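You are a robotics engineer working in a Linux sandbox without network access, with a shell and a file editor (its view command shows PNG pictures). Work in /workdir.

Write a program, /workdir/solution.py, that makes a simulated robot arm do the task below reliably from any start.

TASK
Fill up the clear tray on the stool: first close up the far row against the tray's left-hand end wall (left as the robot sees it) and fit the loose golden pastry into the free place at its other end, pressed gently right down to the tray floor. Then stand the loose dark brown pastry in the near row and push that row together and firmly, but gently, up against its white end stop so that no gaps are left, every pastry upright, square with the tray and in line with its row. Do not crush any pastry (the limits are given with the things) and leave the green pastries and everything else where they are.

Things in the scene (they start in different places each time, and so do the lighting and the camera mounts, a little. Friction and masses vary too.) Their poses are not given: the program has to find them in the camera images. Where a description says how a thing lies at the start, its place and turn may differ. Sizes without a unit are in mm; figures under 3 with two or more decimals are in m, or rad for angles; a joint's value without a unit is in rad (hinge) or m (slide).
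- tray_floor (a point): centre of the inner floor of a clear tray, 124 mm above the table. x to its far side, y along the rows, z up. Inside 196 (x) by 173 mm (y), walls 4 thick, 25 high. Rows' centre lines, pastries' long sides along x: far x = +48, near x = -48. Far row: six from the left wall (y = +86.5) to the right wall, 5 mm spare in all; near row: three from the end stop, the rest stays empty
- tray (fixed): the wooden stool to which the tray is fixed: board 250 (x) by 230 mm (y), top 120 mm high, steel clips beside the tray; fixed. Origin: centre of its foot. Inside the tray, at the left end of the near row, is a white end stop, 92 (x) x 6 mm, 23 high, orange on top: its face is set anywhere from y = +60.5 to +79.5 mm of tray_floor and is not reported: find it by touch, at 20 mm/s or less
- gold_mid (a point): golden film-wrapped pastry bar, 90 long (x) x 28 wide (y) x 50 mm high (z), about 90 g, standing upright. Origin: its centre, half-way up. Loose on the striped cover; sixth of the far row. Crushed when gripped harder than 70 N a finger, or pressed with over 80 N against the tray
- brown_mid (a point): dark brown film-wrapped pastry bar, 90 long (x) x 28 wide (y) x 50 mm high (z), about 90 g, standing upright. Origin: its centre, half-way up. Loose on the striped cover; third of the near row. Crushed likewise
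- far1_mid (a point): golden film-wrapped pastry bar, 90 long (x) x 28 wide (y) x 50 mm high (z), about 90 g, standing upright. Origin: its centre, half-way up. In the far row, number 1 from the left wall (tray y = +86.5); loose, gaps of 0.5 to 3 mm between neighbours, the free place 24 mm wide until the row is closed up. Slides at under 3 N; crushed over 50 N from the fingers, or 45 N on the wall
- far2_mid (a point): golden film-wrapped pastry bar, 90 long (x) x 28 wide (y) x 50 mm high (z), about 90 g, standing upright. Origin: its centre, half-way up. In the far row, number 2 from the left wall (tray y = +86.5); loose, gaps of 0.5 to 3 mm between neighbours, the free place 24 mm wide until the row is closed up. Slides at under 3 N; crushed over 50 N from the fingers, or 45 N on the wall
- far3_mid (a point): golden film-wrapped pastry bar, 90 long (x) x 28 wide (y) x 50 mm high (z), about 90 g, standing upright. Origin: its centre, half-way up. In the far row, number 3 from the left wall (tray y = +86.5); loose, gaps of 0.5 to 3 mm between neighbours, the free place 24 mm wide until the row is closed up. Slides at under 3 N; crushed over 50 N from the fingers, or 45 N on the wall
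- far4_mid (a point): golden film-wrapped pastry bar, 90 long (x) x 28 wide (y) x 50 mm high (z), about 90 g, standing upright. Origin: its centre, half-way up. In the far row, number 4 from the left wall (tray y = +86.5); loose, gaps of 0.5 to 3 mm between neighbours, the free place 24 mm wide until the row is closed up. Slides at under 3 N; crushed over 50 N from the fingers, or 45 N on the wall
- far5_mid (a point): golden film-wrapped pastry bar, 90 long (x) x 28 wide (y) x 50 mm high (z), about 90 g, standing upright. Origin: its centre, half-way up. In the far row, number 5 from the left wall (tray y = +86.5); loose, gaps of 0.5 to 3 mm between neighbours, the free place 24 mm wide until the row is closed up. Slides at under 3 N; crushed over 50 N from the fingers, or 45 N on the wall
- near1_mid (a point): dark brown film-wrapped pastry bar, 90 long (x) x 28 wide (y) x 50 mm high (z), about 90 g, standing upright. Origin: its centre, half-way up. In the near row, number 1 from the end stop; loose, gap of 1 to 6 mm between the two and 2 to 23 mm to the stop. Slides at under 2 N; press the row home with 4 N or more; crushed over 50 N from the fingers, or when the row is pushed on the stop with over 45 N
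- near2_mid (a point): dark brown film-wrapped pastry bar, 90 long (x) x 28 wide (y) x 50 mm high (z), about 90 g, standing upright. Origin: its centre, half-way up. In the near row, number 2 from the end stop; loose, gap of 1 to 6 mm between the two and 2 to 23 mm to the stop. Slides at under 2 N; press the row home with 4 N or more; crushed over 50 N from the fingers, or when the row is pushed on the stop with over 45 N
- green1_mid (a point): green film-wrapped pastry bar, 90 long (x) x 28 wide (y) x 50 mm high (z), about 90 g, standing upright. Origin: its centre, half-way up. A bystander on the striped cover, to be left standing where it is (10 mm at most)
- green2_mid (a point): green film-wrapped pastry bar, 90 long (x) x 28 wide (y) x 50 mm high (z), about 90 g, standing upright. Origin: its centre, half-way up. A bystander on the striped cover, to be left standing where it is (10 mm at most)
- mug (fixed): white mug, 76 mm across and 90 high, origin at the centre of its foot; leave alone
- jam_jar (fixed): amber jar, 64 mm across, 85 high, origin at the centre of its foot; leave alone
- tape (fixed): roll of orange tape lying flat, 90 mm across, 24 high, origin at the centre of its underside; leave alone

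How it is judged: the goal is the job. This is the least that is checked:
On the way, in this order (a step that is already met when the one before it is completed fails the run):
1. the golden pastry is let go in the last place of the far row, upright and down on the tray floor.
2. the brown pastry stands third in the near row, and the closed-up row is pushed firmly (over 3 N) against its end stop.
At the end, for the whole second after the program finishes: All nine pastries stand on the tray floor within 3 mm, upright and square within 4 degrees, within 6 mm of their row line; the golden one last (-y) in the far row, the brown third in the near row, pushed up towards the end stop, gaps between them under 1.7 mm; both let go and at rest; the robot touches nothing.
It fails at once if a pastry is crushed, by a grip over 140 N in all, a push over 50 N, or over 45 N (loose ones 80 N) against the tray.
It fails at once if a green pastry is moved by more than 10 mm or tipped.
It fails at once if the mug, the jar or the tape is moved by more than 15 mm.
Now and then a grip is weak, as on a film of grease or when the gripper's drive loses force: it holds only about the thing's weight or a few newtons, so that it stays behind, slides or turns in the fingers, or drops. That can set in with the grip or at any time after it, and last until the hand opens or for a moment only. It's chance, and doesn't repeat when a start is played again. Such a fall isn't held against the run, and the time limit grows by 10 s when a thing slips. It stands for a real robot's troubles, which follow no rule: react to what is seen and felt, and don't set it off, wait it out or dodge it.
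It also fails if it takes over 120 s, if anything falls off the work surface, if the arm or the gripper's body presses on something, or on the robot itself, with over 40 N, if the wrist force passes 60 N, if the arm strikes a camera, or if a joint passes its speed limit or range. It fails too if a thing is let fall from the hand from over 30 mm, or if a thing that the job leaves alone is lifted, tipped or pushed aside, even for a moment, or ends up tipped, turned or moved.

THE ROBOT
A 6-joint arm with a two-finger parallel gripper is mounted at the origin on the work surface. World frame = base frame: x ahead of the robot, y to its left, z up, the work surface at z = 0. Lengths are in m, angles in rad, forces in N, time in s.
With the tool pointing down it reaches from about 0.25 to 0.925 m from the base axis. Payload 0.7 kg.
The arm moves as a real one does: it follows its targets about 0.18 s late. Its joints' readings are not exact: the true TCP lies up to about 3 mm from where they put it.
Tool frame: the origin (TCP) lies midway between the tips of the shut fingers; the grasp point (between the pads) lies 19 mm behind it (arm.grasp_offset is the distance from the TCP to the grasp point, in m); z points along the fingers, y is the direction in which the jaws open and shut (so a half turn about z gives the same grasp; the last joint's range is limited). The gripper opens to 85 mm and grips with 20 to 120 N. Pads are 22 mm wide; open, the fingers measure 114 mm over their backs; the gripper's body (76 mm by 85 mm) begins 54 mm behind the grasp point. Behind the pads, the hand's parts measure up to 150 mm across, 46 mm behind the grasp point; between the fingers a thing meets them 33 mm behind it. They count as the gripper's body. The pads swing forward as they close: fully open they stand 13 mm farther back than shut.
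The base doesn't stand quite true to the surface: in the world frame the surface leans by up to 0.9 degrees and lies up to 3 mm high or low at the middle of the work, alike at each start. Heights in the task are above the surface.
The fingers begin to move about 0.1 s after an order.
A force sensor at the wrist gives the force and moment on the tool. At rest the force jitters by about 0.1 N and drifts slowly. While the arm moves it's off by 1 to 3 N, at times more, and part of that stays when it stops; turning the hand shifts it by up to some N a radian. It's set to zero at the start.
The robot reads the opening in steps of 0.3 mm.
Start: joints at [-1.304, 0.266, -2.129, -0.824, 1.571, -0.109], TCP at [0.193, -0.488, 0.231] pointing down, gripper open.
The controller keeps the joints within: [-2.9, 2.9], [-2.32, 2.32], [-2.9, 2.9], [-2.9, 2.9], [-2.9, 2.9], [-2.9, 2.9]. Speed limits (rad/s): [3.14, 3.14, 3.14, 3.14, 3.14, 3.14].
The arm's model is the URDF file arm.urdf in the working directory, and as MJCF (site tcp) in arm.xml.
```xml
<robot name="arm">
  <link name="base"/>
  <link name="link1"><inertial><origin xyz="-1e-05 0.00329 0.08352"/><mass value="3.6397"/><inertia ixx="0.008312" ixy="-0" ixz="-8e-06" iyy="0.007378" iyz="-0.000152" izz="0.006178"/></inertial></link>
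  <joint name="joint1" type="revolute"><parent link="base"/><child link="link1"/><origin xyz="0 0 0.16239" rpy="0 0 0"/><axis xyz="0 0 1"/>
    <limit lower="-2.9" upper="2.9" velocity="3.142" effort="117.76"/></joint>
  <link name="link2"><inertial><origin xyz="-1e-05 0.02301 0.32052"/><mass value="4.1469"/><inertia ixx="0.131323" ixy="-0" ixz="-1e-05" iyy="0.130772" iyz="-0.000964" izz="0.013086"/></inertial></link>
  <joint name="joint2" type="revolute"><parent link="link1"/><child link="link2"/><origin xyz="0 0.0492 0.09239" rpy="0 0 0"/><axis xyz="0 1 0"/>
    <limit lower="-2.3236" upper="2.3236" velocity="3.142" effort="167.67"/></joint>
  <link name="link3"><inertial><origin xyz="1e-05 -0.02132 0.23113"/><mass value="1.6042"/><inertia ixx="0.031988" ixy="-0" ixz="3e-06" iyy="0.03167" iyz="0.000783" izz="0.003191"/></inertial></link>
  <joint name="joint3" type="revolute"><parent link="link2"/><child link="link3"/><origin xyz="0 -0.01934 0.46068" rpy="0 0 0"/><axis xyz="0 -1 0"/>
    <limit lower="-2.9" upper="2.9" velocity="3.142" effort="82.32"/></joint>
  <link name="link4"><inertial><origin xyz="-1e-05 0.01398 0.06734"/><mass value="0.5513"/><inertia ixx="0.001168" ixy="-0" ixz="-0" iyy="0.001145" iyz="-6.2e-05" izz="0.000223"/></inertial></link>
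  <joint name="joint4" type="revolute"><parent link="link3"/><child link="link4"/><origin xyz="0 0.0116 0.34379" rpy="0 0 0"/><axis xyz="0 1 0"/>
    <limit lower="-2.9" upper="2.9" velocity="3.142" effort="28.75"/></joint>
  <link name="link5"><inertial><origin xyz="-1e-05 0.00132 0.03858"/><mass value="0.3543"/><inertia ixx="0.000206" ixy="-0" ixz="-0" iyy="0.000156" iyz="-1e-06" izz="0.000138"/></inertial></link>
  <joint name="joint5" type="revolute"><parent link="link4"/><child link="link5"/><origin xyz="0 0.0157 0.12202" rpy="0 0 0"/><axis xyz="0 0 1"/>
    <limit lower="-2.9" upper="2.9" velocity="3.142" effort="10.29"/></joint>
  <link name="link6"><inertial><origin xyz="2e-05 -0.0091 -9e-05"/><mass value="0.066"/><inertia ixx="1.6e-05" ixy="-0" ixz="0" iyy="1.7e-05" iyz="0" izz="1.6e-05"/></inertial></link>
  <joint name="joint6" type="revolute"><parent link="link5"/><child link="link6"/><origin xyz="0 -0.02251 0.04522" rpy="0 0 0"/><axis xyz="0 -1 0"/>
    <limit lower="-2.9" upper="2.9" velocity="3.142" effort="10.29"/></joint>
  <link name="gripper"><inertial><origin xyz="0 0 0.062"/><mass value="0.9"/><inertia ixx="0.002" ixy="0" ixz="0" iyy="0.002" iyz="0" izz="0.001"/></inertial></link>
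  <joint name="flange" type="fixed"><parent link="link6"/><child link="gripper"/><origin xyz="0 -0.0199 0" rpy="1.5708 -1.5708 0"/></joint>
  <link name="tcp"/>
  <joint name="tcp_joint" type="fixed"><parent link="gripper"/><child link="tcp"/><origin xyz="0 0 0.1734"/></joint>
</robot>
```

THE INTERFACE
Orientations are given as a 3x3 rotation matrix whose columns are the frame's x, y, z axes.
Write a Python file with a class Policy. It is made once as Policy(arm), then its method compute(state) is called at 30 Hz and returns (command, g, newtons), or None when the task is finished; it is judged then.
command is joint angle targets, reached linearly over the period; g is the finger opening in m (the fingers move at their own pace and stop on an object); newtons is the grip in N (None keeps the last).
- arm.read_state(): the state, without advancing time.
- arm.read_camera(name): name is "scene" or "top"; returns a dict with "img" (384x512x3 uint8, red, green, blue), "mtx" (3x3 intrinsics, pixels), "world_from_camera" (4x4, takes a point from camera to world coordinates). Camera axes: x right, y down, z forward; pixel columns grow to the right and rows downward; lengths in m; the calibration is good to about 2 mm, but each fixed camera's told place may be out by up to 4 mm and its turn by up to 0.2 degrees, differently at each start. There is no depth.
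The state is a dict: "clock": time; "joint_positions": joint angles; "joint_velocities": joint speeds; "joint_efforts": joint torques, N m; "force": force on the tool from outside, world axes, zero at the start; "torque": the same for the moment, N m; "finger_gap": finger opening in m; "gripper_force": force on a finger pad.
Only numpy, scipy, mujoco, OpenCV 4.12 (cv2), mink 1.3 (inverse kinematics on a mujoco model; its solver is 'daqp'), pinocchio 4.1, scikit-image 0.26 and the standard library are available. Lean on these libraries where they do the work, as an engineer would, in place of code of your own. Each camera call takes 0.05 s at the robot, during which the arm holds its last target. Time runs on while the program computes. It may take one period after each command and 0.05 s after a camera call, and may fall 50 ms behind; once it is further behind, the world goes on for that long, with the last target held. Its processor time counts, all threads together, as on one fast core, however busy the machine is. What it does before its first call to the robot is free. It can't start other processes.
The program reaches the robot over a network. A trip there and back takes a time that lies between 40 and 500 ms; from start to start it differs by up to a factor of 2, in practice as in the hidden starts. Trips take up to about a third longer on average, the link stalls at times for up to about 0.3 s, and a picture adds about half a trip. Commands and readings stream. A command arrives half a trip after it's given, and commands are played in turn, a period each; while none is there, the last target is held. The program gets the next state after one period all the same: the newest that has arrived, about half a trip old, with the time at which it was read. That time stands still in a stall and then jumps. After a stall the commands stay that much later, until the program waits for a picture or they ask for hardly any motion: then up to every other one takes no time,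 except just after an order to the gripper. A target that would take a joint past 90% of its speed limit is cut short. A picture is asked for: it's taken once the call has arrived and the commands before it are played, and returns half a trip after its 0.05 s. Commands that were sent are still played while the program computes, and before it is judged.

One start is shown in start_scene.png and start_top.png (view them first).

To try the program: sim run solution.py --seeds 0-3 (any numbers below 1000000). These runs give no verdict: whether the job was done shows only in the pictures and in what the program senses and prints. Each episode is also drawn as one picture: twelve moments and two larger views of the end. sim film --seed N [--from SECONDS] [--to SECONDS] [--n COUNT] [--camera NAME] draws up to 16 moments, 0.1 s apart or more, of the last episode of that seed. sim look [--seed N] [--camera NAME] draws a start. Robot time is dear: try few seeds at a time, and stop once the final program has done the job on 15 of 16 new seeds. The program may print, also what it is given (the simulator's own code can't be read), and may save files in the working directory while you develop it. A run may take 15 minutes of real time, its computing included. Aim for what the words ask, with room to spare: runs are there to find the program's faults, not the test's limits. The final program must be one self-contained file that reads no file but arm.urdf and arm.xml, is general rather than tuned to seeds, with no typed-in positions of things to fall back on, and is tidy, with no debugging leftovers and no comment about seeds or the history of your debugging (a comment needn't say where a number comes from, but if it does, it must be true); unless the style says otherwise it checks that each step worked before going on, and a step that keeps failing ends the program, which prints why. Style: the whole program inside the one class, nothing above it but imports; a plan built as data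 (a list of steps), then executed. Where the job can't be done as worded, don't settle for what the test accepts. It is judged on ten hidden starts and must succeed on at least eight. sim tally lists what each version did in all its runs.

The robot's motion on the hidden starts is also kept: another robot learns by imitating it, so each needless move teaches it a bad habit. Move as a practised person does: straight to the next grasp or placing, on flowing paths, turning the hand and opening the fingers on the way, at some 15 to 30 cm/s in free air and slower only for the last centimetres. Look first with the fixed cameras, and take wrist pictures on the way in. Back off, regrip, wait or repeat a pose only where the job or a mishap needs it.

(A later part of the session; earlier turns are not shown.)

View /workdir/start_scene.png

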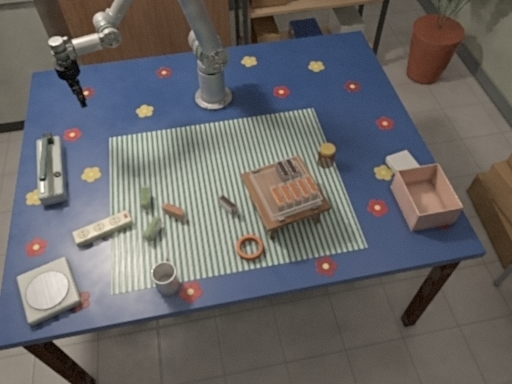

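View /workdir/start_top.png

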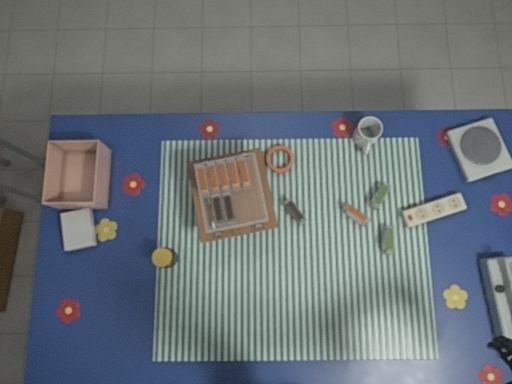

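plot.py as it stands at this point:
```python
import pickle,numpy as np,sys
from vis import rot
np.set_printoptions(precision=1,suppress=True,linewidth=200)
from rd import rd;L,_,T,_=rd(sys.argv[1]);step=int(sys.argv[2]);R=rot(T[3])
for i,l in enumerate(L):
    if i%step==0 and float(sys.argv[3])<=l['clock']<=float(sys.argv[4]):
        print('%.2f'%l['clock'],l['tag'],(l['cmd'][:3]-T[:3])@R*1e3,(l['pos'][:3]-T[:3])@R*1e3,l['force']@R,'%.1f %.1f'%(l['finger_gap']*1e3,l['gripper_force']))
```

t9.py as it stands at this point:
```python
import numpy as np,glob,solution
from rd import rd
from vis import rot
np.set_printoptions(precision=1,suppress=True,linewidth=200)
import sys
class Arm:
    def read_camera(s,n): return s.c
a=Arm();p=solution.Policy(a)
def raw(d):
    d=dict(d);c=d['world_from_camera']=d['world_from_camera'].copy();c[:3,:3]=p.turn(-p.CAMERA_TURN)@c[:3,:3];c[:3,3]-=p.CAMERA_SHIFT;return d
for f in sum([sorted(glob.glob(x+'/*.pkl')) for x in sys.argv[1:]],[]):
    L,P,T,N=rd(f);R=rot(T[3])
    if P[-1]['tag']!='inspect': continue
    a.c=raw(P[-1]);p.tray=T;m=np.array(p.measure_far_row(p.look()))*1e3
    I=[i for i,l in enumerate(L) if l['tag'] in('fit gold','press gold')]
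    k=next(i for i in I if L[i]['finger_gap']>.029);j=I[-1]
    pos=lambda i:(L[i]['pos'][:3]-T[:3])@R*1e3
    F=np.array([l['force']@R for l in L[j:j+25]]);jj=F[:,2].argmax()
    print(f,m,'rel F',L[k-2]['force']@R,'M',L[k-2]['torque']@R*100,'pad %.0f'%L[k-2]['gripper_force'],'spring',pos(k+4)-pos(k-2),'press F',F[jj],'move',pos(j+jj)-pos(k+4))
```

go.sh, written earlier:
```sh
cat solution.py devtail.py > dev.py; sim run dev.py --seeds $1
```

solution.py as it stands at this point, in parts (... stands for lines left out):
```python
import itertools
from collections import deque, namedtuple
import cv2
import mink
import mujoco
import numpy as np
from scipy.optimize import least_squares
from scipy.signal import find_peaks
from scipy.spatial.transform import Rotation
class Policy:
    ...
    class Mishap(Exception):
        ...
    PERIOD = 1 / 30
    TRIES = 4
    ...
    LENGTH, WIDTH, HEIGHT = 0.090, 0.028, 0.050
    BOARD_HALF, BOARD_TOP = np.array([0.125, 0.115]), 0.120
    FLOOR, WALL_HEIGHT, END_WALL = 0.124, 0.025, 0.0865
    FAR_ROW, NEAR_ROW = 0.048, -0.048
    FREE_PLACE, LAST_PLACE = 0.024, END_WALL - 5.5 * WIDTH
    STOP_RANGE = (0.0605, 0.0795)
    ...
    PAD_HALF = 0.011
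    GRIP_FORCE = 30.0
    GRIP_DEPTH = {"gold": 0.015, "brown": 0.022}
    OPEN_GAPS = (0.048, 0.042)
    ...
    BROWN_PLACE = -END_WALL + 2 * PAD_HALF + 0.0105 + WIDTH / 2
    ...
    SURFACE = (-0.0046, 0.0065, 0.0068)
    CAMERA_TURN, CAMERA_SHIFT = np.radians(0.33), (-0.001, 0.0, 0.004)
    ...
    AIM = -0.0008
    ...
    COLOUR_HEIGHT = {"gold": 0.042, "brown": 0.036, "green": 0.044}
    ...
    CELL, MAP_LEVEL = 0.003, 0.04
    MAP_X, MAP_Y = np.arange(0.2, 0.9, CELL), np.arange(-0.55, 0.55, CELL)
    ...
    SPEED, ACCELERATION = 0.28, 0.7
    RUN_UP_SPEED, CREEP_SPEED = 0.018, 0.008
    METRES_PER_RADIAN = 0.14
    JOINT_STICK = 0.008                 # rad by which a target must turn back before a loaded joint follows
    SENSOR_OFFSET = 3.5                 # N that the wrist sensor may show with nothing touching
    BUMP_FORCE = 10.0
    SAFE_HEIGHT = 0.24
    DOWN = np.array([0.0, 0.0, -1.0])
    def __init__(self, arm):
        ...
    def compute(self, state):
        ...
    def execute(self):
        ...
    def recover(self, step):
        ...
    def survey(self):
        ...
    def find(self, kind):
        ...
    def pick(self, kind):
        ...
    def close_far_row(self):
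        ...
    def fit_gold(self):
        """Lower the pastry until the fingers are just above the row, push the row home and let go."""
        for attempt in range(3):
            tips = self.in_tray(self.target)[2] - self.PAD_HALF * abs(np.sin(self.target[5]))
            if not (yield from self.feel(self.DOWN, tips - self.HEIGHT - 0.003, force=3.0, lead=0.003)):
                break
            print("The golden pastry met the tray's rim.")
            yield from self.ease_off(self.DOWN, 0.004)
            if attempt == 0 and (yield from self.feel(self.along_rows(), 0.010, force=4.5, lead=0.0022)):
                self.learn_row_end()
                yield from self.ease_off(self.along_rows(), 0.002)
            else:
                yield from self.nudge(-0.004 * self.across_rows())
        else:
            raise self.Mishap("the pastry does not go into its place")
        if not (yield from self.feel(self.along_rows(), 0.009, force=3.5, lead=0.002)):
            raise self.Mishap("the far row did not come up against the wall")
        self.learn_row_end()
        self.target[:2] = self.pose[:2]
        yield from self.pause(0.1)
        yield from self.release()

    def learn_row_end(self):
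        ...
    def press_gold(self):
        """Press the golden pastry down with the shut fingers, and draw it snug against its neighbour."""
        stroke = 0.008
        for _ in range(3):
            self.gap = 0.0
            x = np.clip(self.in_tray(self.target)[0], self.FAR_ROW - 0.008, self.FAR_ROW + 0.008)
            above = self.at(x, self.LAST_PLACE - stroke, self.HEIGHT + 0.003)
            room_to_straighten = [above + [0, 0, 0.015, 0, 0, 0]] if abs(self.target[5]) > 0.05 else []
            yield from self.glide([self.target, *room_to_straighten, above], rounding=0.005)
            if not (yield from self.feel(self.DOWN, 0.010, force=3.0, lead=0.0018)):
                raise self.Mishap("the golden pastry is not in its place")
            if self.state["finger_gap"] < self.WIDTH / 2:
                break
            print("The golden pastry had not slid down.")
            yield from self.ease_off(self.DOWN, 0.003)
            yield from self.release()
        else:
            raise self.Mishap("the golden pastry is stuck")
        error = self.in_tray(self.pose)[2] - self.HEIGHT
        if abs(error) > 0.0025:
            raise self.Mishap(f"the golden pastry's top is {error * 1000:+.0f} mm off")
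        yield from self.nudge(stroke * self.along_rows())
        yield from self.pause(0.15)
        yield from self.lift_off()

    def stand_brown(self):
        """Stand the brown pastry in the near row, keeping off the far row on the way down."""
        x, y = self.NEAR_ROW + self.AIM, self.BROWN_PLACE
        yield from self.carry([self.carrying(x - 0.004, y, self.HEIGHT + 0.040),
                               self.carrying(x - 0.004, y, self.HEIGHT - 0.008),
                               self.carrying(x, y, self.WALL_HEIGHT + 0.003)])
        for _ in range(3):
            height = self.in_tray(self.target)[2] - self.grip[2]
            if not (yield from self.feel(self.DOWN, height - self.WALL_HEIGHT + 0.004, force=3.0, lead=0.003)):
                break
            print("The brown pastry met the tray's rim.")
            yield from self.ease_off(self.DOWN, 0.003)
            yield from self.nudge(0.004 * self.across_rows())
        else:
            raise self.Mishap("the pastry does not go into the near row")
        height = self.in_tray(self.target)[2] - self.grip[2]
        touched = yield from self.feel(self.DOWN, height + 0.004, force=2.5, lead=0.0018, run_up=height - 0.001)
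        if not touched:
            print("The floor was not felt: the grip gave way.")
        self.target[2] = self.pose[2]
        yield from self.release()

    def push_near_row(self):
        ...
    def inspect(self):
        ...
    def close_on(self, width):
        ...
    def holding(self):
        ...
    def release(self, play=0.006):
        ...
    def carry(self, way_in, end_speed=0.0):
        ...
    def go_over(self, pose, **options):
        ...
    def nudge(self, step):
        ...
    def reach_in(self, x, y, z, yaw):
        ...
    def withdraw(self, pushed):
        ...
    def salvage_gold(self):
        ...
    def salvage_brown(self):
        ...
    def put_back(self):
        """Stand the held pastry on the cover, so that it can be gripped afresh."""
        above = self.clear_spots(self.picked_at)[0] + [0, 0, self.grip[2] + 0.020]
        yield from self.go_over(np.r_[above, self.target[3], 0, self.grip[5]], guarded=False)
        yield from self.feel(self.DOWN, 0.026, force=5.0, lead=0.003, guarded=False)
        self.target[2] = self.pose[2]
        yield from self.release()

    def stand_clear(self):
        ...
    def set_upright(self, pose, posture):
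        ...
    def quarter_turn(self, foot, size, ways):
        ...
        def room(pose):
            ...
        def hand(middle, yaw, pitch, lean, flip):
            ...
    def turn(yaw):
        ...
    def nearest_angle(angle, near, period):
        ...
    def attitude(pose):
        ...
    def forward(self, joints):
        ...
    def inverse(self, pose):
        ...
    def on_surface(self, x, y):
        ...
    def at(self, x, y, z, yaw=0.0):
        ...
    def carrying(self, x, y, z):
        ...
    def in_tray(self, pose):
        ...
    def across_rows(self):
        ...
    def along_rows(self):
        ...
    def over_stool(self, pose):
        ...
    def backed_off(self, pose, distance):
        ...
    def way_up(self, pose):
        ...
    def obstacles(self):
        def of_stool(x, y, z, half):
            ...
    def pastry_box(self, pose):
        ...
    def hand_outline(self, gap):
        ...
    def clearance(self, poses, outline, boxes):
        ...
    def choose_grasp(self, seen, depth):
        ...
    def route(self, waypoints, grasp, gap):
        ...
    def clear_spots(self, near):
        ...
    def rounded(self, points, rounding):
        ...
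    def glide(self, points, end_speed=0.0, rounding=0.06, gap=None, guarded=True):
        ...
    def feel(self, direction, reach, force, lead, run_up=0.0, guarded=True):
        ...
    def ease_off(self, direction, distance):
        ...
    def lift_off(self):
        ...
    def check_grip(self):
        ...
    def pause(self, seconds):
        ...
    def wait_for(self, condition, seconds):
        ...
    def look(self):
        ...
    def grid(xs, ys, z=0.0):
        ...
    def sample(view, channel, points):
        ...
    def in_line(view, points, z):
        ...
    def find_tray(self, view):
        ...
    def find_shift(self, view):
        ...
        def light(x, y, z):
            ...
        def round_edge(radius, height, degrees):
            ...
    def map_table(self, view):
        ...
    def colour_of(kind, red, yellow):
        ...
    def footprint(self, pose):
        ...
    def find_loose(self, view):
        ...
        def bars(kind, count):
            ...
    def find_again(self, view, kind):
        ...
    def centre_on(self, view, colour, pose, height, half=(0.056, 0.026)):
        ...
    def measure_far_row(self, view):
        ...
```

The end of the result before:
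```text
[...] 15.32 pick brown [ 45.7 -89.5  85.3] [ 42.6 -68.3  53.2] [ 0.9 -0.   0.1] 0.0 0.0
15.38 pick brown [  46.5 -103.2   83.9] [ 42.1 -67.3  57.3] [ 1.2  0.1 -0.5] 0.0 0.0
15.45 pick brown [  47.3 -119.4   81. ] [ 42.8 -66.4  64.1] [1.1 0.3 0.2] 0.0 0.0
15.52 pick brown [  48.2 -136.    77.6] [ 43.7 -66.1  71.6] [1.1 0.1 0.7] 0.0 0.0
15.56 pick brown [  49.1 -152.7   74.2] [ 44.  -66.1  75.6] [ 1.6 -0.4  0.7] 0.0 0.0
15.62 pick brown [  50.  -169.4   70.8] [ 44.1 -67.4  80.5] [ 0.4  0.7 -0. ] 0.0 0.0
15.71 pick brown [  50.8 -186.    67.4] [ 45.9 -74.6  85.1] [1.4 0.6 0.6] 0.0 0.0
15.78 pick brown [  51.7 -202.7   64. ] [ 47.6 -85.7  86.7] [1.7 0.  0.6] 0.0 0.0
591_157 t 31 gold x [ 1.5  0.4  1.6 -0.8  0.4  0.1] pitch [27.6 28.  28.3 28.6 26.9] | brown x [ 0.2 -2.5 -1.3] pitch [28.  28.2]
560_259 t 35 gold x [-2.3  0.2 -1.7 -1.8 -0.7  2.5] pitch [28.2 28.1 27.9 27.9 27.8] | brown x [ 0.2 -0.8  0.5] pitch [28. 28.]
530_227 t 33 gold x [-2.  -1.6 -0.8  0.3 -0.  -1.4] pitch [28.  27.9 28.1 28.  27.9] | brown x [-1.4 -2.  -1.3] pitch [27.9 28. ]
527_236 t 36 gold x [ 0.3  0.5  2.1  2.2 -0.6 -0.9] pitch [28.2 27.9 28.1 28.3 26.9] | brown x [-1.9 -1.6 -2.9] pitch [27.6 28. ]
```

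```bash
cd /workdir && python plot.py 530_227 3 13.9 15.3 | cut -c1-130; python plot.py 560_259 3 14.3 15.7 | cut -c1-130;  python plot.py 591_157 3 12.4 13.8 | cut -c1-130
```

```text
13.94 press gold [ 46.8 -74.4  47.6] [ 47.1 -74.3  50. ] [-1.3  0.1  3.1] -0.0 1.5
14.03 press gold [ 46.8 -72.9  47.6] [ 47.2 -74.3  50. ] [-2.1 -0.2  4.6] -0.0 2.3
14.14 press gold [ 46.8 -69.1  47.6] [ 47.6 -74.3  50. ] [-3.3 -1.1  8.4] 0.0 4.1
14.23 press gold [ 46.8 -66.8  47.6] [ 47.8 -74.3  49.9] [-4.2 -2.2 10.5] 0.0 5.2
14.33 press gold [ 46.8 -66.4  47.6] [ 48.  -74.3  49.9] [-4.8 -2.8 11.7] 0.0 5.8
14.44 press gold [ 46.8 -66.4  47.6] [ 48.1 -74.2  49.9] [-5.8 -3.6 14.9] 0.0 7.4
14.53 press gold [ 47.7 -66.2  54.7] [ 48.2 -74.3  49.9] [-7.2 -4.  19.2] 0.0 9.4
14.62 press gold [ 48.  -66.2  57.1] [ 48.2 -74.2  49.9] [-6.5 -8.4 21.7] 0.0 10.9
14.71 pick brown [ 48.  -66.2  58.7] [ 48.2 -74.1  49.9] [ -8.3 -11.1  22.9] 0.0 11.4
14.78 pick brown [ 48.  -66.2  66.9] [ 48.2 -74.1  49.9] [ -9.  -11.5  23.1] 0.0 11.5
14.93 pick brown [ 48.  -66.6  77.3] [ 48.2 -74.1  49.9] [-4.  -9.5 12.8] -0.0 6.3
15.03 pick brown [ 48.1 -71.8  82.5] [ 47.4 -72.2  50.2] [ 0.3  0.1 -0.1] -0.0 0.0
15.11 pick brown [ 48.3 -83.8  83.5] [ 46.4 -70.9  51.2] [-0.3 -0.  -0.4] 0.0 0.0
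15.23 pick brown [  48.6 -101.8   80.2] [ 46.4 -68.7  59.5] [ 0.2 -0.1 -0.2] 0.0 0.0
14.38 press gold [ 46.8 -72.7  47.7] [ 47.2 -73.1  50.1] [-1.5  0.   3.6] -0.0 1.9
14.47 press gold [ 46.8 -69.   47.7] [ 47.3 -73.1  50.1] [-2.4 -0.4  5.5] 0.0 2.8
14.57 press gold [ 46.8 -66.1  47.7] [ 47.6 -73.1  50.1] [-3.1 -0.6  7.5] 0.0 3.9
14.68 press gold [ 46.8 -65.2  47.7] [ 48.  -73.1  50.1] [-3.8 -1.4  9.4] 0.0 4.8
14.78 press gold [ 46.8 -65.2  47.7] [ 48.1 -73.1  50.1] [-4.3 -1.9 10.8] 0.0 5.5
14.86 press gold [ 47.4 -65.1  52.8] [ 48.2 -73.1  50.1] [-5.  -2.2 13.2] 0.0 6.7
14.95 press gold [ 48.  -65.   57.9] [ 48.2 -73.1  50. ] [-6.4 -2.7 17.2] 0.0 8.6
15.08 pick brown [ 48.  -65.   58.7] [ 48.2 -72.9  50. ] [-5.2 -8.2 19.7] 0.0 9.8
15.19 pick brown [ 48.  -65.   64.2] [ 48.2 -72.9  50. ] [-6.5 -9.  19.3] 0.0 9.7
15.29 pick brown [ 48.  -65.   75.3] [ 48.2 -72.9  50.1] [-2.3 -7.7 11.9] 0.0 5.9
15.38 pick brown [ 47.3 -68.2  82.2] [ 47.8 -71.6  50.3] [-0.2  0.4 -0. ] -0.0 0.0
15.42 pick brown [ 45.  -78.8  85.5] [ 47.5 -70.9  50.5] [-0.1 -0.1 -0.3] 0.0 0.0
15.58 pick brown [ 41.2 -96.3  84.9] [ 46.1 -67.8  56.6] [ 0.1  0.2 -0.7] 0.0 0.0
15.67 pick brown [  36.1 -119.7   80.7] [ 47.1 -66.5  64.3] [-0.1  0.3  0.2] 0.0 0.0
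12.41 press gold [ 47.1 -79.   48.3] [ 47.3 -79.   50.1] [-0.6  0.1  1.8] 0.0 0.9
12.52 press gold [ 47.1 -79.   48.3] [ 47.5 -79.   50.1] [-0.7  0.3  3.3] 0.0 1.6
12.62 press gold [ 47.1 -76.   48.3] [ 47.8 -79.   50.1] [-1.6  0.2  6.6] 0.0 3.4
12.72 press gold [ 47.1 -72.7  48.3] [ 48.  -79.1  50.1] [-1.7  0.2  7.1] 0.0 3.6
12.80 press gold [ 47.1 -71.   48.3] [ 48.  -79.1  50.1] [-1.7  0.4  7.2] 0.0 3.7
12.91 press gold [ 47.1 -71.   48.3] [ 48.1 -79.1  50.1] [-1.8  0.3  7.5] 0.0 3.8
13.01 press gold [ 47.4 -71.   50.9] [ 48.1 -79.1  50. ] [-1.8  0.5  7.5] 0.0 3.8
13.10 press gold [ 48.3 -71.1  58.8] [ 48.1 -79.1  50.1] [-2.   0.2  7.9] 0.0 4.0
13.20 press gold [ 48.3 -71.1  58.8] [ 48.1 -78.8  50.1] [ 0.  -3.4  5.7] -0.0 2.9
13.28 pick brown [ 48.3 -71.1  62.3] [ 48.1 -78.6  50.1] [ 0.1 -4.6  5.6] -0.0 2.8
13.40 pick brown [ 48.3 -71.1  72.5] [ 48.1 -78.5  50.1] [-0.  -5.3  5.5] -0.0 2.8
13.49 pick brown [ 47.4 -72.2  80.7] [ 47.7 -77.7  50.3] [ 0.1  0.  -0.2] -0.0 0.0
13.62 pick brown [ 42.8 -78.   83.9] [ 47.6 -74.8  53.8] [ 0.2 -0.1 -0.1] 0.0 0.0
13.71 pick brown [ 33.8 -89.4  82.4] [ 47.4 -73.1  56.6] [ 0.5 -0.3 -0.4] 0.0 0.0
13.80 pick brown [  20.9 -105.6   76.1] [ 45.4 -71.9  60.2] [-0.2 -0.1 -1.1] 0.0 0.0
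```

```bash
cd /workdir && python - <<'E'
s=open('solution.py').read()
def sub(a,b):
    global s
    assert s.count(a)==1,a; s=s.replace(a,b)
sub("""        yield from self.nudge(stroke""","""        self.target[2] = self.pose[2]
        yield from self.nudge(stroke""")
open('solution.py','w').write(s)
E
cat solution.py devtail.py | sed 's/        self.target\[:2\] = self.pose\[:2\]/        yield from self.ease_off(self.along_rows(), 0.0035)/' > dev.py; sim run dev.py --seeds 148,14;  python t9.py runs; python plot.py 527_236 2 14.3 16.6 | cut -c1-130;  python plot.py 591_157 2 13 15 | cut -c1-130
```

```text
seed 148: ran (38.51 s, 0.32 s of it while the program computed)
  peaks (forces smoothed over 0.04 s; joint_speed as a share of its limit): {'wrist_N': 14.68, 'joint_speed': 0.63}
  printed:
      log 527_236
      tilt [  0. -20.]
    Near row: pushed home with 12 N.
      gap, x [0.3 0.5]  | pick gold 4.5s shift [-0.5  3. ] | fit gold 13.0s shift [-0.5  2.6] | press gold 15.9s | stand brown 27.6s
    Far row: widest gap 0.3 mm, golden pastry +0.5 mm off line.
    The tray is filled.
seed 14: ran (33.93 s, 0.24 s of it while the program computed)
  peaks (forces smoothed over 0.04 s; joint_speed as a share of its limit): {'wrist_N': 11.96, 'joint_speed': 0.63}
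  printed:
      log 591_157
    Near row: pushed home with 11 N.
      gap, x [ 0.8 -0.6]  | pick gold 4.1s shift [ 1.5 -0.5] | fit gold 11.8s shift [ 1.9 -3.2] | press gold 13.8s | stand brown 23.4s
    Far row: widest gap 0.8 mm, golden pastry -0.6 mm off line.
    The tray is filled.
seed 14 drawn, picture: /workdir/pics/film_85_14.png
seed 148 drawn, picture: /workdir/pics/film_85_148.png
2 run
runs/527_236.pkl [0.3 0.5] rel F [ 1.2 -0.1 -0.3] M [ 0.6  3.1 -1.9] pad 31 spring [ 0.2 -0.4  0.6] press F [ 2.6 -6.9  7.5] move [ 1.  -3.2 -2.5]
runs/530_227.pkl [ 0.  -1.6] rel F [-1.3 -7.8 -0. ] M [-154.4   25.3   21.6] pad 32 spring [-0.1  0.7  0.1] press F [ -8.6 -11.   23.3] move [ 1.1 -8.6 -2.4]
runs/560_259.pkl [0.3 2.3] rel F [-1. -7. -1.] M [-150.2   16.2   29.6] pad 32 spring [-0.1  0.7  0. ] press F [-5.3 -8.1 19.9] move [ 1.  -8.5 -2.6]
runs/591_157.pkl [ 0.8 -0.6] rel F [ 0.2  0.1 -0.8] M [-0.5  0.2 -0.6] pad 31 spring [ 0.  -0.1 -0. ] press F [ 0.3 -5.2  5.6] move [ 0.8 -4.  -2.6]
14.34 press gold [ 43.7 -72.9  50.9] [ 44.  -72.9  53.1] [ 1.1 -0.1  0.3] 0.0 0.0
14.40 press gold [ 43.7 -72.9  50.9] [ 44.  -72.9  53. ] [ 1.  -0.2  0.4] 0.0 0.0
14.46 press gold [ 43.7 -72.9  50.8] [ 43.9 -72.9  52.6] [1.  0.2 0.5] 0.0 0.0
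14.53 press gold [ 43.7 -72.9  50.3] [ 43.9 -72.9  52.1] [ 0.8 -0.1  0.3] 0.0 0.0
14.62 press gold [ 43.7 -72.9  49.8] [ 43.8 -72.9  51.6] [ 0.8 -0.2  0.3] 0.0 0.0
14.64 press gold [ 43.7 -72.9  49.7] [ 43.8 -72.9  51.5] [ 0.8 -0.1  0.3] 0.0 0.0
14.71 press gold [ 43.7 -72.9  49.5] [ 43.8 -72.9  51.3] [ 1.  -0.2  0.2] 0.0 0.0
14.80 press gold [ 43.7 -72.9  49.3] [ 43.7 -72.9  51.1] [ 1.  -0.3  0. ] 0.0 0.0
14.88 press gold [ 43.7 -72.9  49.2] [ 43.9 -72.9  51. ] [ 1.2 -0.3  0.4] 0.0 0.0
14.93 press gold [ 43.7 -72.9  48.9] [ 43.7 -72.9  50.7] [ 1.  -0.4  0.3] 0.0 0.0
15.00 press gold [ 43.7 -72.9  48.4] [ 43.6 -72.9  50.2] [ 1.  -0.4  1.1] 0.0 0.7
15.03 press gold [ 43.7 -72.9  48.4] [ 43.7 -72.9  50.2] [ 0.4 -0.1  2.2] 0.0 1.0
15.15 press gold [ 43.7 -72.9  48.3] [ 43.9 -72.9  50.1] [ 0.  -0.3  3.3] -0.0 1.5
15.22 press gold [ 43.7 -71.4  50.1] [ 44.1 -72.9  50.1] [-0.4 -0.3  4.5] -0.0 2.0
15.28 press gold [ 43.7 -68.7  50.1] [ 44.2 -72.9  50.1] [-0.7 -0.5  5.6] 0.0 2.6
15.33 press gold [ 43.7 -66.6  50.1] [ 44.4 -72.8  50.1] [-0.9 -0.5  7.1] 0.0 3.2
15.40 press gold [ 43.7 -65.3  50.1] [ 44.6 -72.8  50.1] [-1.2 -0.7  8.1] 0.0 3.8
15.47 press gold [ 43.7 -64.9  50.1] [ 44.7 -72.8  50.1] [-1.3 -0.6  8.4] 0.0 4.0
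15.53 press gold [ 43.7 -64.9  50.1] [ 44.7 -72.8  50.1] [-1.4 -0.8  8.3] 0.0 3.9
15.57 press gold [ 43.7 -64.9  50.1] [ 44.7 -72.8  50.1] [-1.1 -0.6  8.2] 0.0 3.9
15.64 press gold [ 44.3 -64.8  54.9] [ 44.7 -72.8  50.1] [-1.4 -0.6  8.1] 0.0 3.9
15.72 press gold [ 44.9 -64.8  59.7] [ 44.7 -72.4  50.1] [ 1.3 -2.3  7.1] 0.0 3.4
15.80 press gold [ 44.9 -64.8  59.7] [ 44.6 -72.   50.1] [ 2.7 -5.9  6.3] -0.0 3.1
15.88 pick brown [ 44.9 -64.8  60.5] [ 44.5 -71.8  50.1] [ 3.3 -7.1  7. ] -0.0 3.4
15.93 pick brown [ 44.9 -64.8  63.3] [ 44.5 -71.7  50.1] [ 2.9 -7.1  7.1] -0.0 3.4
15.99 pick brown [ 44.9 -64.8  69.5] [ 44.5 -71.7  50.1] [ 2.9 -7.2  6.8] -0.0 3.4
16.08 pick brown [ 44.9 -64.8  77.2] [ 44.5 -71.7  50.1] [ 3.  -5.1  5.5] -0.0 2.6
16.12 pick brown [ 44.9 -66.3  82.2] [ 43.9 -71.1  50.2] [ 0.9 -0.1  0.1] -0.0 0.0
16.14 pick brown [ 45.2 -70.7  85.7] [ 43.6 -70.8  50.4] [ 0.7 -0.1  0. ] -0.0 0.0
16.18 pick brown [ 45.6 -78.5  87.6] [ 43.3 -70.1  51. ] [ 0.8 -0.   0.1] 0.0 0.0
16.35 pick brown [ 46.1 -89.4  87.8] [ 43.  -66.9  58.2] [ 1.2 -0.7 -0.2] 0.0 0.0
16.41 pick brown [  46.8 -103.    86.3] [ 43.5 -66.1  63.1] [ 0.7 -0.3  0.5] 0.0 0.0
16.45 pick brown [  47.7 -119.1   83.4] [ 44.1 -65.7  66.8] [ 1.1 -0.2  1.1] 0.0 0.0
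16.52 pick brown [  48.6 -135.7   79.9] [ 44.5 -65.2  71.7] [ 1.4 -0.4  0.4] 0.0 0.0
13.02 press gold [ 47.5 -79.   48.3] [ 47.4 -79.   50.1] [-0.7  0.6  2. ] 0.0 1.2
13.07 press gold [ 47.5 -79.   48.3] [ 47.7 -79.   50.1] [-0.8  0.5  2.7] 0.0 1.4
13.14 press gold [ 47.5 -77.4  50.1] [ 48.  -79.1  50.1] [-1.2  0.6  4.5] 0.0 2.3
13.21 press gold [ 47.5 -74.7  50.1] [ 48.2 -79.1  50.1] [-1.4  0.4  5.7] 0.0 2.9
13.27 press gold [ 47.5 -72.7  50.1] [ 48.2 -79.1  50. ] [-1.6  0.5  5.9] 0.0 3.0
13.32 press gold [ 47.5 -71.4  50.1] [ 48.3 -79.1  50.1] [-1.8  0.4  6.4] 0.0 3.1
13.41 press gold [ 47.5 -71.   50.1] [ 48.4 -79.1  50.1] [-1.9  0.6  6.7] 0.0 3.4
13.47 press gold [ 47.5 -71.   50.1] [ 48.4 -79.1  50.1] [-1.7  0.4  6.8] 0.0 3.4
13.53 press gold [ 47.5 -71.   50.1] [ 48.4 -79.1  50.1] [-1.6  0.4  6.8] 0.0 3.4
13.62 press gold [ 48.1 -71.   55.3] [ 48.4 -79.1  50.1] [-1.9  0.6  6.6] 0.0 3.4
13.68 press gold [ 48.7 -71.1  60.6] [ 48.4 -79.1  50.1] [-1.3 -0.5  6.5] -0.0 3.3
13.75 press gold [ 48.7 -71.1  60.6] [ 48.4 -78.8  50.1] [-0.1 -3.1  5.8] -0.0 2.9
13.81 pick brown [ 48.7 -71.1  61.3] [ 48.4 -78.7  50.1] [ 0.5 -4.5  5.4] -0.0 2.7
13.89 pick brown [ 48.7 -71.1  64.1] [ 48.4 -78.5  50.1] [ 0.1 -4.8  5.4] -0.0 2.8
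13.96 pick brown [ 48.7 -71.1  70.3] [ 48.4 -78.5  50.1] [ 0.3 -5.2  5.6] -0.0 2.8
13.99 pick brown [ 48.7 -71.1  77.8] [ 48.4 -78.5  50.1] [ 0.4 -5.3  5.5] -0.0 2.8
14.06 pick brown [ 47.8 -72.1  82.5] [ 48.1 -77.5  50.7] [ 0.5  0.3 -0.5] -0.0 0.0
14.16 pick brown [ 45.3 -75.3  85.1] [ 48.1 -75.1  54.5] [ 0.4 -0.2 -0. ] 0.0 0.0
14.18 pick brown [ 40.6 -81.2  85.7] [ 48.1 -74.5  55.6] [ 0.1  0.2 -0.1] 0.0 0.0
14.25 pick brown [ 34.1 -89.4  84. ] [ 47.7 -73.2  58. ] [ 0.8  0.2 -0.3] 0.0 0.0
14.35 pick brown [ 25.9 -99.8  80.1] [ 45.7 -71.9  62.5] [-0.1  0.3 -1.1] 0.0 0.0
14.43 pick brown [  16.1 -112.1   74.3] [ 46.1 -71.5  69.8] [ 0.5  0.5 -0.5] 0.0 0.0
14.49 pick brown [   5.5 -125.5   67.4] [ 46.6 -71.5  76.7] [0.1 0.1 0.3] 0.0 0.0
14.56 pick brown [  -5.2 -138.9   60.5] [ 45.9 -71.6  81.9] [-0.4  0.8 -0.9] 0.0 0.0
14.62 pick brown [ -15.8 -152.4   53.6] [ 44.8 -74.8  86.1] [1.  0.3 1. ] 0.0 0.0
14.68 pick brown [ -26.4 -165.8   46.6] [ 40.  -80.5  85.9] [0.2 0.7 0.4] 0.0 0.0
14.75 pick brown [ -37.1 -179.2   39.7] [ 32.7 -89.8  83.1] [-0.   0.2  0.4] 0.0 0.0
14.81 pick brown [ -47.7 -192.6   32.8] [ 25.4 -99.3  79.4] [0.2 0.9 0.1] 0.5 0.0
14.88 pick brown [ -58.3 -205.9   25.9] [  16.1 -111.6   74. ] [ 0.5 -0.  -0.2] 9.6 0.0
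14.96 pick brown [ -67.6 -217.6   19.3] [   3.6 -127.8   66. ] [-0.7  0.2  0.3] 22.1 0.0
```

```bash
cd /workdir && python plot.py 527_236 2 11.8 14.3 | cut -c1-130
```

```text
11.88 fit gold [ 43.7 -73.2  53. ] [ 43.2 -64.9  52.6] [ 1.2 -4.9  0.4] 27.3 31.3
11.94 fit gold [ 43.7 -73.2  53. ] [ 43.2 -64.8  52.5] [ 1.2 -6.1  0.5] 27.3 31.3
12.00 fit gold [ 43.7 -73.2  53. ] [ 43.2 -64.7  52.5] [ 1.2 -6.6  0.6] 27.3 31.3
12.03 fit gold [ 43.7 -68.4  53. ] [ 43.2 -64.7  52.5] [ 1.1 -6.9  0.6] 27.3 31.3
12.13 fit gold [ 43.7 -68.4  53. ] [ 43.1 -64.7  52.5] [ 1.2 -7.3  0.4] 27.3 31.3
12.22 fit gold [ 43.7 -68.4  53. ] [ 43.2 -64.7  52.4] [ 1.2 -6.1  0.3] 27.3 31.3
12.28 fit gold [ 43.7 -68.4  53. ] [ 43.3 -65.3  52.4] [ 1.1  0.1 -0.6] 27.3 31.2
12.32 fit gold [ 43.7 -68.4  53. ] [ 43.5 -66.   52.4] [ 1.4 -0.2 -0.5] 27.3 31.2
12.41 fit gold [ 43.7 -68.4  53. ] [ 43.3 -67.9  52. ] [ 1.3 -0.6 -0.6] 27.3 31.2
12.47 fit gold [ 43.7 -68.4  53. ] [ 43.3 -67.9  52. ] [ 1.5 -0.1 -0.6] 27.3 31.2
12.48 fit gold [ 43.7 -68.4  53. ] [ 43.3 -67.9  52. ] [ 1.2 -0.2 -0.6] 27.3 31.2
12.55 fit gold [ 43.7 -68.4  53. ] [ 43.3 -67.9  52. ] [ 1.5 -0.1 -0.6] 27.3 31.2
12.66 fit gold [ 43.7 -68.4  53. ] [ 43.3 -67.9  52. ] [ 1.3 -0.1 -0.7] 27.3 31.2
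12.70 fit gold [ 43.7 -68.4  53. ] [ 43.3 -67.9  52. ] [ 1.2 -0.  -0.5] 27.3 31.2
12.82 fit gold [ 43.7 -68.4  53. ] [ 43.3 -67.9  52. ] [ 1.  -0.  -0.5] 27.3 31.2
12.84 fit gold [ 43.7 -68.4  53. ] [ 43.3 -67.9  52. ] [ 1.  -0.  -0.6] 27.3 31.2
12.85 fit gold [ 43.7 -68.4  53. ] [ 43.3 -67.9  52. ] [ 1.2 -0.2 -0.6] 27.3 31.2
12.85 fit gold [ 43.7 -68.4  53. ] [ 43.3 -67.9  52. ] [ 1.2 -0.2 -0.6] 27.3 31.2
13.03 press gold [ 43.7 -68.8  53. ] [ 43.3 -67.9  52. ] [ 1.4 -0.3 -0.6] 27.3 31.2
13.09 press gold [ 43.7 -70.8  53. ] [ 43.3 -67.9  52. ] [ 1.2 -0.1 -0.7] 27.3 31.2
13.22 press gold [ 43.7 -72.5  53. ] [ 43.3 -68.1  52. ] [ 1.2 -0.  -0.6] 27.3 31.2
13.22 press gold [ 43.7 -72.9  53. ] [ 43.4 -68.1  52. ] [ 1.2 -0.1 -0.3] 27.3 31.2
13.29 press gold [ 43.7 -72.9  52.5] [ 43.4 -68.3  52. ] [ 1.3 -0.2  0.3] 30.7 0.0
13.42 press gold [ 43.7 -72.9  51.9] [ 43.5 -68.5  52.4] [ 1.2 -0.2 -0.1] 34.1 0.0
13.48 press gold [ 43.7 -72.9  51.4] [ 43.5 -68.5  52.6] [ 1.3 -0.2  0.1] 34.1 0.0
13.53 press gold [ 43.7 -72.9  50.9] [ 43.5 -68.5  52.7] [ 1.1 -0.1  0.1] 34.1 0.0
13.59 press gold [ 43.7 -72.9  50.9] [ 43.6 -68.7  52.8] [ 1.1  0.3 -0.2] 30.4 0.0
13.67 press gold [ 43.7 -72.9  50.9] [ 43.8 -69.7  53.1] [ 1.3  0.1 -0.4] 19.5 0.0
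13.75 press gold [ 43.7 -72.9  50.9] [ 44.2 -71.3  53.4] [ 1.1 -0.2 -0. ] 7.0 0.0
13.80 press gold [ 43.7 -72.9  50.9] [ 44.3 -72.   53.5] [ 1.1 -0.   0.3] 0.5 0.0
13.87 press gold [ 43.7 -72.9  50.9] [ 44.4 -72.6  53.5] [1.2 0.3 0.2] 0.0 0.0
13.93 press gold [ 43.7 -72.9  50.9] [ 44.4 -72.8  53.4] [ 1.2 -0.   0.2] 0.0 0.0
13.99 press gold [ 43.7 -72.9  50.9] [ 44.2 -72.9  53.2] [ 1.  -0.   0.2] 0.0 0.0
14.06 press gold [ 43.7 -72.9  50.9] [ 44.1 -72.9  53.2] [ 1.2 -0.   0.2] 0.0 0.0
14.14 press gold [ 43.7 -72.9  50.9] [ 44.  -72.9  53.1] [ 1.2 -0.1  0.3] 0.0 0.0
14.22 press gold [ 43.7 -72.9  50.9] [ 44.  -72.9  53.1] [ 1.1 -0.2  0.4] 0.0 0.0
14.28 press gold [ 43.7 -72.9  50.9] [ 44.  -72.9  53.1] [ 1.3 -0.2  0.4] 0.0 0.0
```

```bash
cd /workdir && cat > ends.py <<'E'
import cv2,sys,glob,os,numpy as np
ims=[]
for s in sys.argv[1:]:
    f=max(glob.glob(f'pics/film_*_{s}.png'),key=os.path.getmtime);im=cv2.imread(f)[675:,:600]
    b,g,r=cv2.split(im.astype('f4'));m=cv2.blur(((r-g>22)&(g-b>8)).astype('f4'),(81,81));m[:110]=0;m[:,:140]=0;m[:,400:]=0
    y,x=np.unravel_index(m.argmax(),m.shape);c=cv2.resize(im[y-62:y+68,x-65:x+65],(390,390),interpolation=cv2.INTER_CUBIC)
    cv2.putText(c,s,(5,20),0,.7,(0,255,255),2);ims.append(c)
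ims+=[ims[0]*0]*(-len(ims)%4)
cv2.imwrite('z1.png',np.vstack([np.hstack(ims[j:j+4]) for j in range(0,len(ims),4)]))
E
sim run solution.py --seeds 304-307 | grep -v drawn; sim run solution.py --seeds 308-311 | grep -v drawn; python ends.py $(seq 304 311)
```

View /workdir/z1.png

```text
seed 304: ran (43.52 s, 0.51 s of it while the program computed)
  peaks (forces smoothed over 0.04 s; joint_speed as a share of its limit): {'wrist_N': 27.16, 'joint_speed': 0.37}
  printed:
    19.1 s, pick brown: the fingers did not close firmly on the pastry.
    28.8 s, pick brown: the fingers did not close firmly on the pastry.
    38.5 s, pick brown: the fingers did not close firmly on the pastry.
    41.7 s, pick brown: there is no room for the hand at the pastry.
    Giving up: 'pick brown' failed 4 times.
seed 305: ran (34.35 s, 0.22 s of it while the program computed)
  peaks (forces smoothed over 0.04 s; joint_speed as a share of its limit): {'wrist_N': 12.49, 'joint_speed': 0.63}
  printed:
    Near row: pushed home with 11 N.
    Far row: widest gap 0.3 mm, golden pastry +0.7 mm off line.
    The tray is filled.
seed 306: ran (33.39 s, 0.16 s of it while the program computed)
  peaks (forces smoothed over 0.04 s; joint_speed as a share of its limit): {'wrist_N': 14.23, 'joint_speed': 0.64}
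  printed:
    Near row: pushed home with 14 N.
    Far row: widest gap 0.3 mm, golden pastry +0.2 mm off line.
    The tray is filled.
seed 307: ran (38.76 s, 0.19 s of it while the program computed)
  peaks (forces smoothed over 0.04 s; joint_speed as a share of its limit): {'wrist_N': 16.68, 'joint_speed': 0.64}
  printed:
    Near row: pushed home with 15 N.
    Far row: widest gap 0.3 mm, golden pastry -3.4 mm off line.
    The tray is filled.
4 run
seed 308: ran (34.33 s, 0.17 s of it while the program computed)
  peaks (forces smoothed over 0.04 s; joint_speed as a share of its limit): {'wrist_N': 15.68, 'joint_speed': 0.61}
  printed:
    Near row: pushed home with 12 N.
    Far row: widest gap 0.5 mm, golden pastry +1.8 mm off line.
    The tray is filled.
seed 309: ran (34.84 s, 0.21 s of it while the program computed)
  peaks (forces smoothed over 0.04 s; joint_speed as a share of its limit): {'wrist_N': 11.59, 'joint_speed': 0.63}
  printed:
    Near row: pushed home with 10 N.
    Far row: widest gap 0.5 mm, golden pastry -2.8 mm off line.
    The tray is filled.
seed 310: ran (34.88 s, 0.18 s of it while the program computed)
  peaks (forces smoothed over 0.04 s; joint_speed as a share of its limit): {'wrist_N': 12.95, 'joint_speed': 0.63}
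  printed:
    Near row: pushed home with 11 N.
    Far row: widest gap 0.3 mm, golden pastry +2.3 mm off line.
    The tray is filled.
seed 311: ran (34.81 s, 0.23 s of it while the program computed)
  peaks (forces smoothed over 0.04 s; joint_speed as a share of its limit): {'wrist_N': 13.9, 'joint_speed': 0.63}
  printed:
    Near row: pushed home with 13 N.
    Far row: widest gap 0.8 mm, golden pastry +2.4 mm off line.
    The tray is filled.
4 run
```

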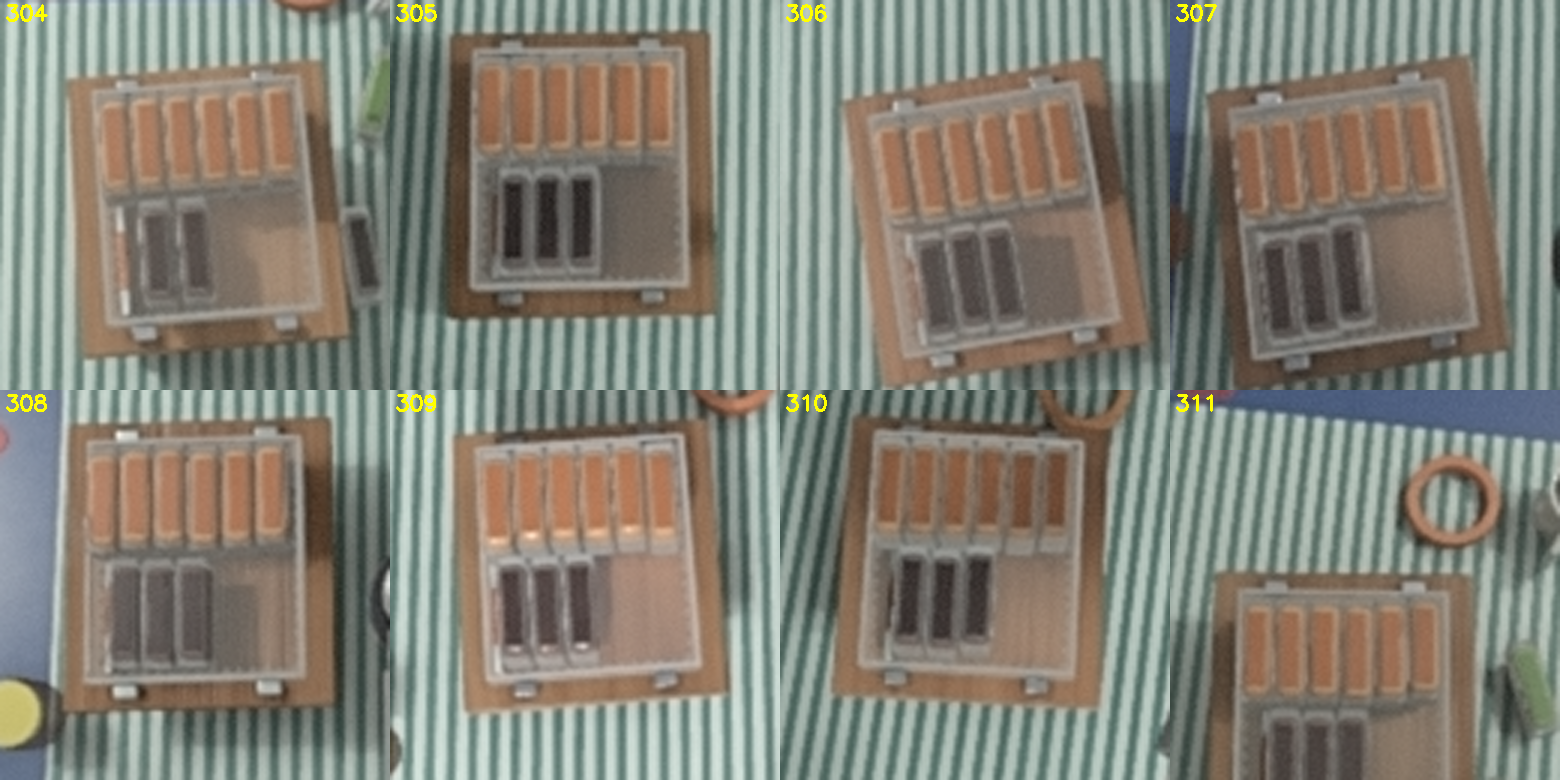

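```bash
cd /workdir && sim film --seed 304 --from 14.5 --to 20.5 --n 4 --camera scene; sh go.sh 304,307; python ev.py 2
```

```text
picture: /workdir/pics/part_6_304.png
seed 304: ran (43.96 s, 0.84 s of it while the program computed)
  peaks (forces smoothed over 0.04 s; joint_speed as a share of its limit): {'wrist_N': 27.27, 'joint_speed': 0.37}
  printed:
      log 615_101
    19.2 s, pick brown: the fingers did not close firmly on the pastry.
    28.9 s, pick brown: the fingers did not close firmly on the pastry.
    38.9 s, pick brown: the fingers did not close firmly on the pastry.
    42.0 s, pick brown: there is no room for the hand at the pastry.
    Giving up: 'pick brown' failed 4 times.
seed 307: ran (38.73 s, 0.18 s of it while the program computed)
  peaks (forces smoothed over 0.04 s; joint_speed as a share of its limit): {'wrist_N': 17.84, 'joint_speed': 0.64}
  printed:
      log 453_235
    Near row: pushed home with 14 N.
      gap, x [ 0.3 -3.4]  | pick gold 5.1s shift [-1.  -4.5] | fit gold 13.3s shift [-1.1 -4.1] | press gold 16.1s | stand brown 26.6s
    Far row: widest gap 0.3 mm, golden pastry -3.4 mm off line.
    The tray is filled.
seed 304 drawn, picture: /workdir/pics/film_95_304.png
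seed 307 drawn, picture: /workdir/pics/film_95_307.png
2 run
453_235 t 37 gold x [-0.9 -1.5 -0.7 -0.4 -0.1 -3.2] pitch [28.  28.2 28.1 28.2 28. ] | brown x [-1.8 -1.7  1.6] pitch [28.  27.9]
615_101 t 42 gold x [-0.7 -0.1  0.3  0.  -0.2  2.3] pitch [27.8 28.  28.1 28.4 27.1] | brown x [ 2.6 -1.8 -0.5] pitch [25.3 32.2]
```

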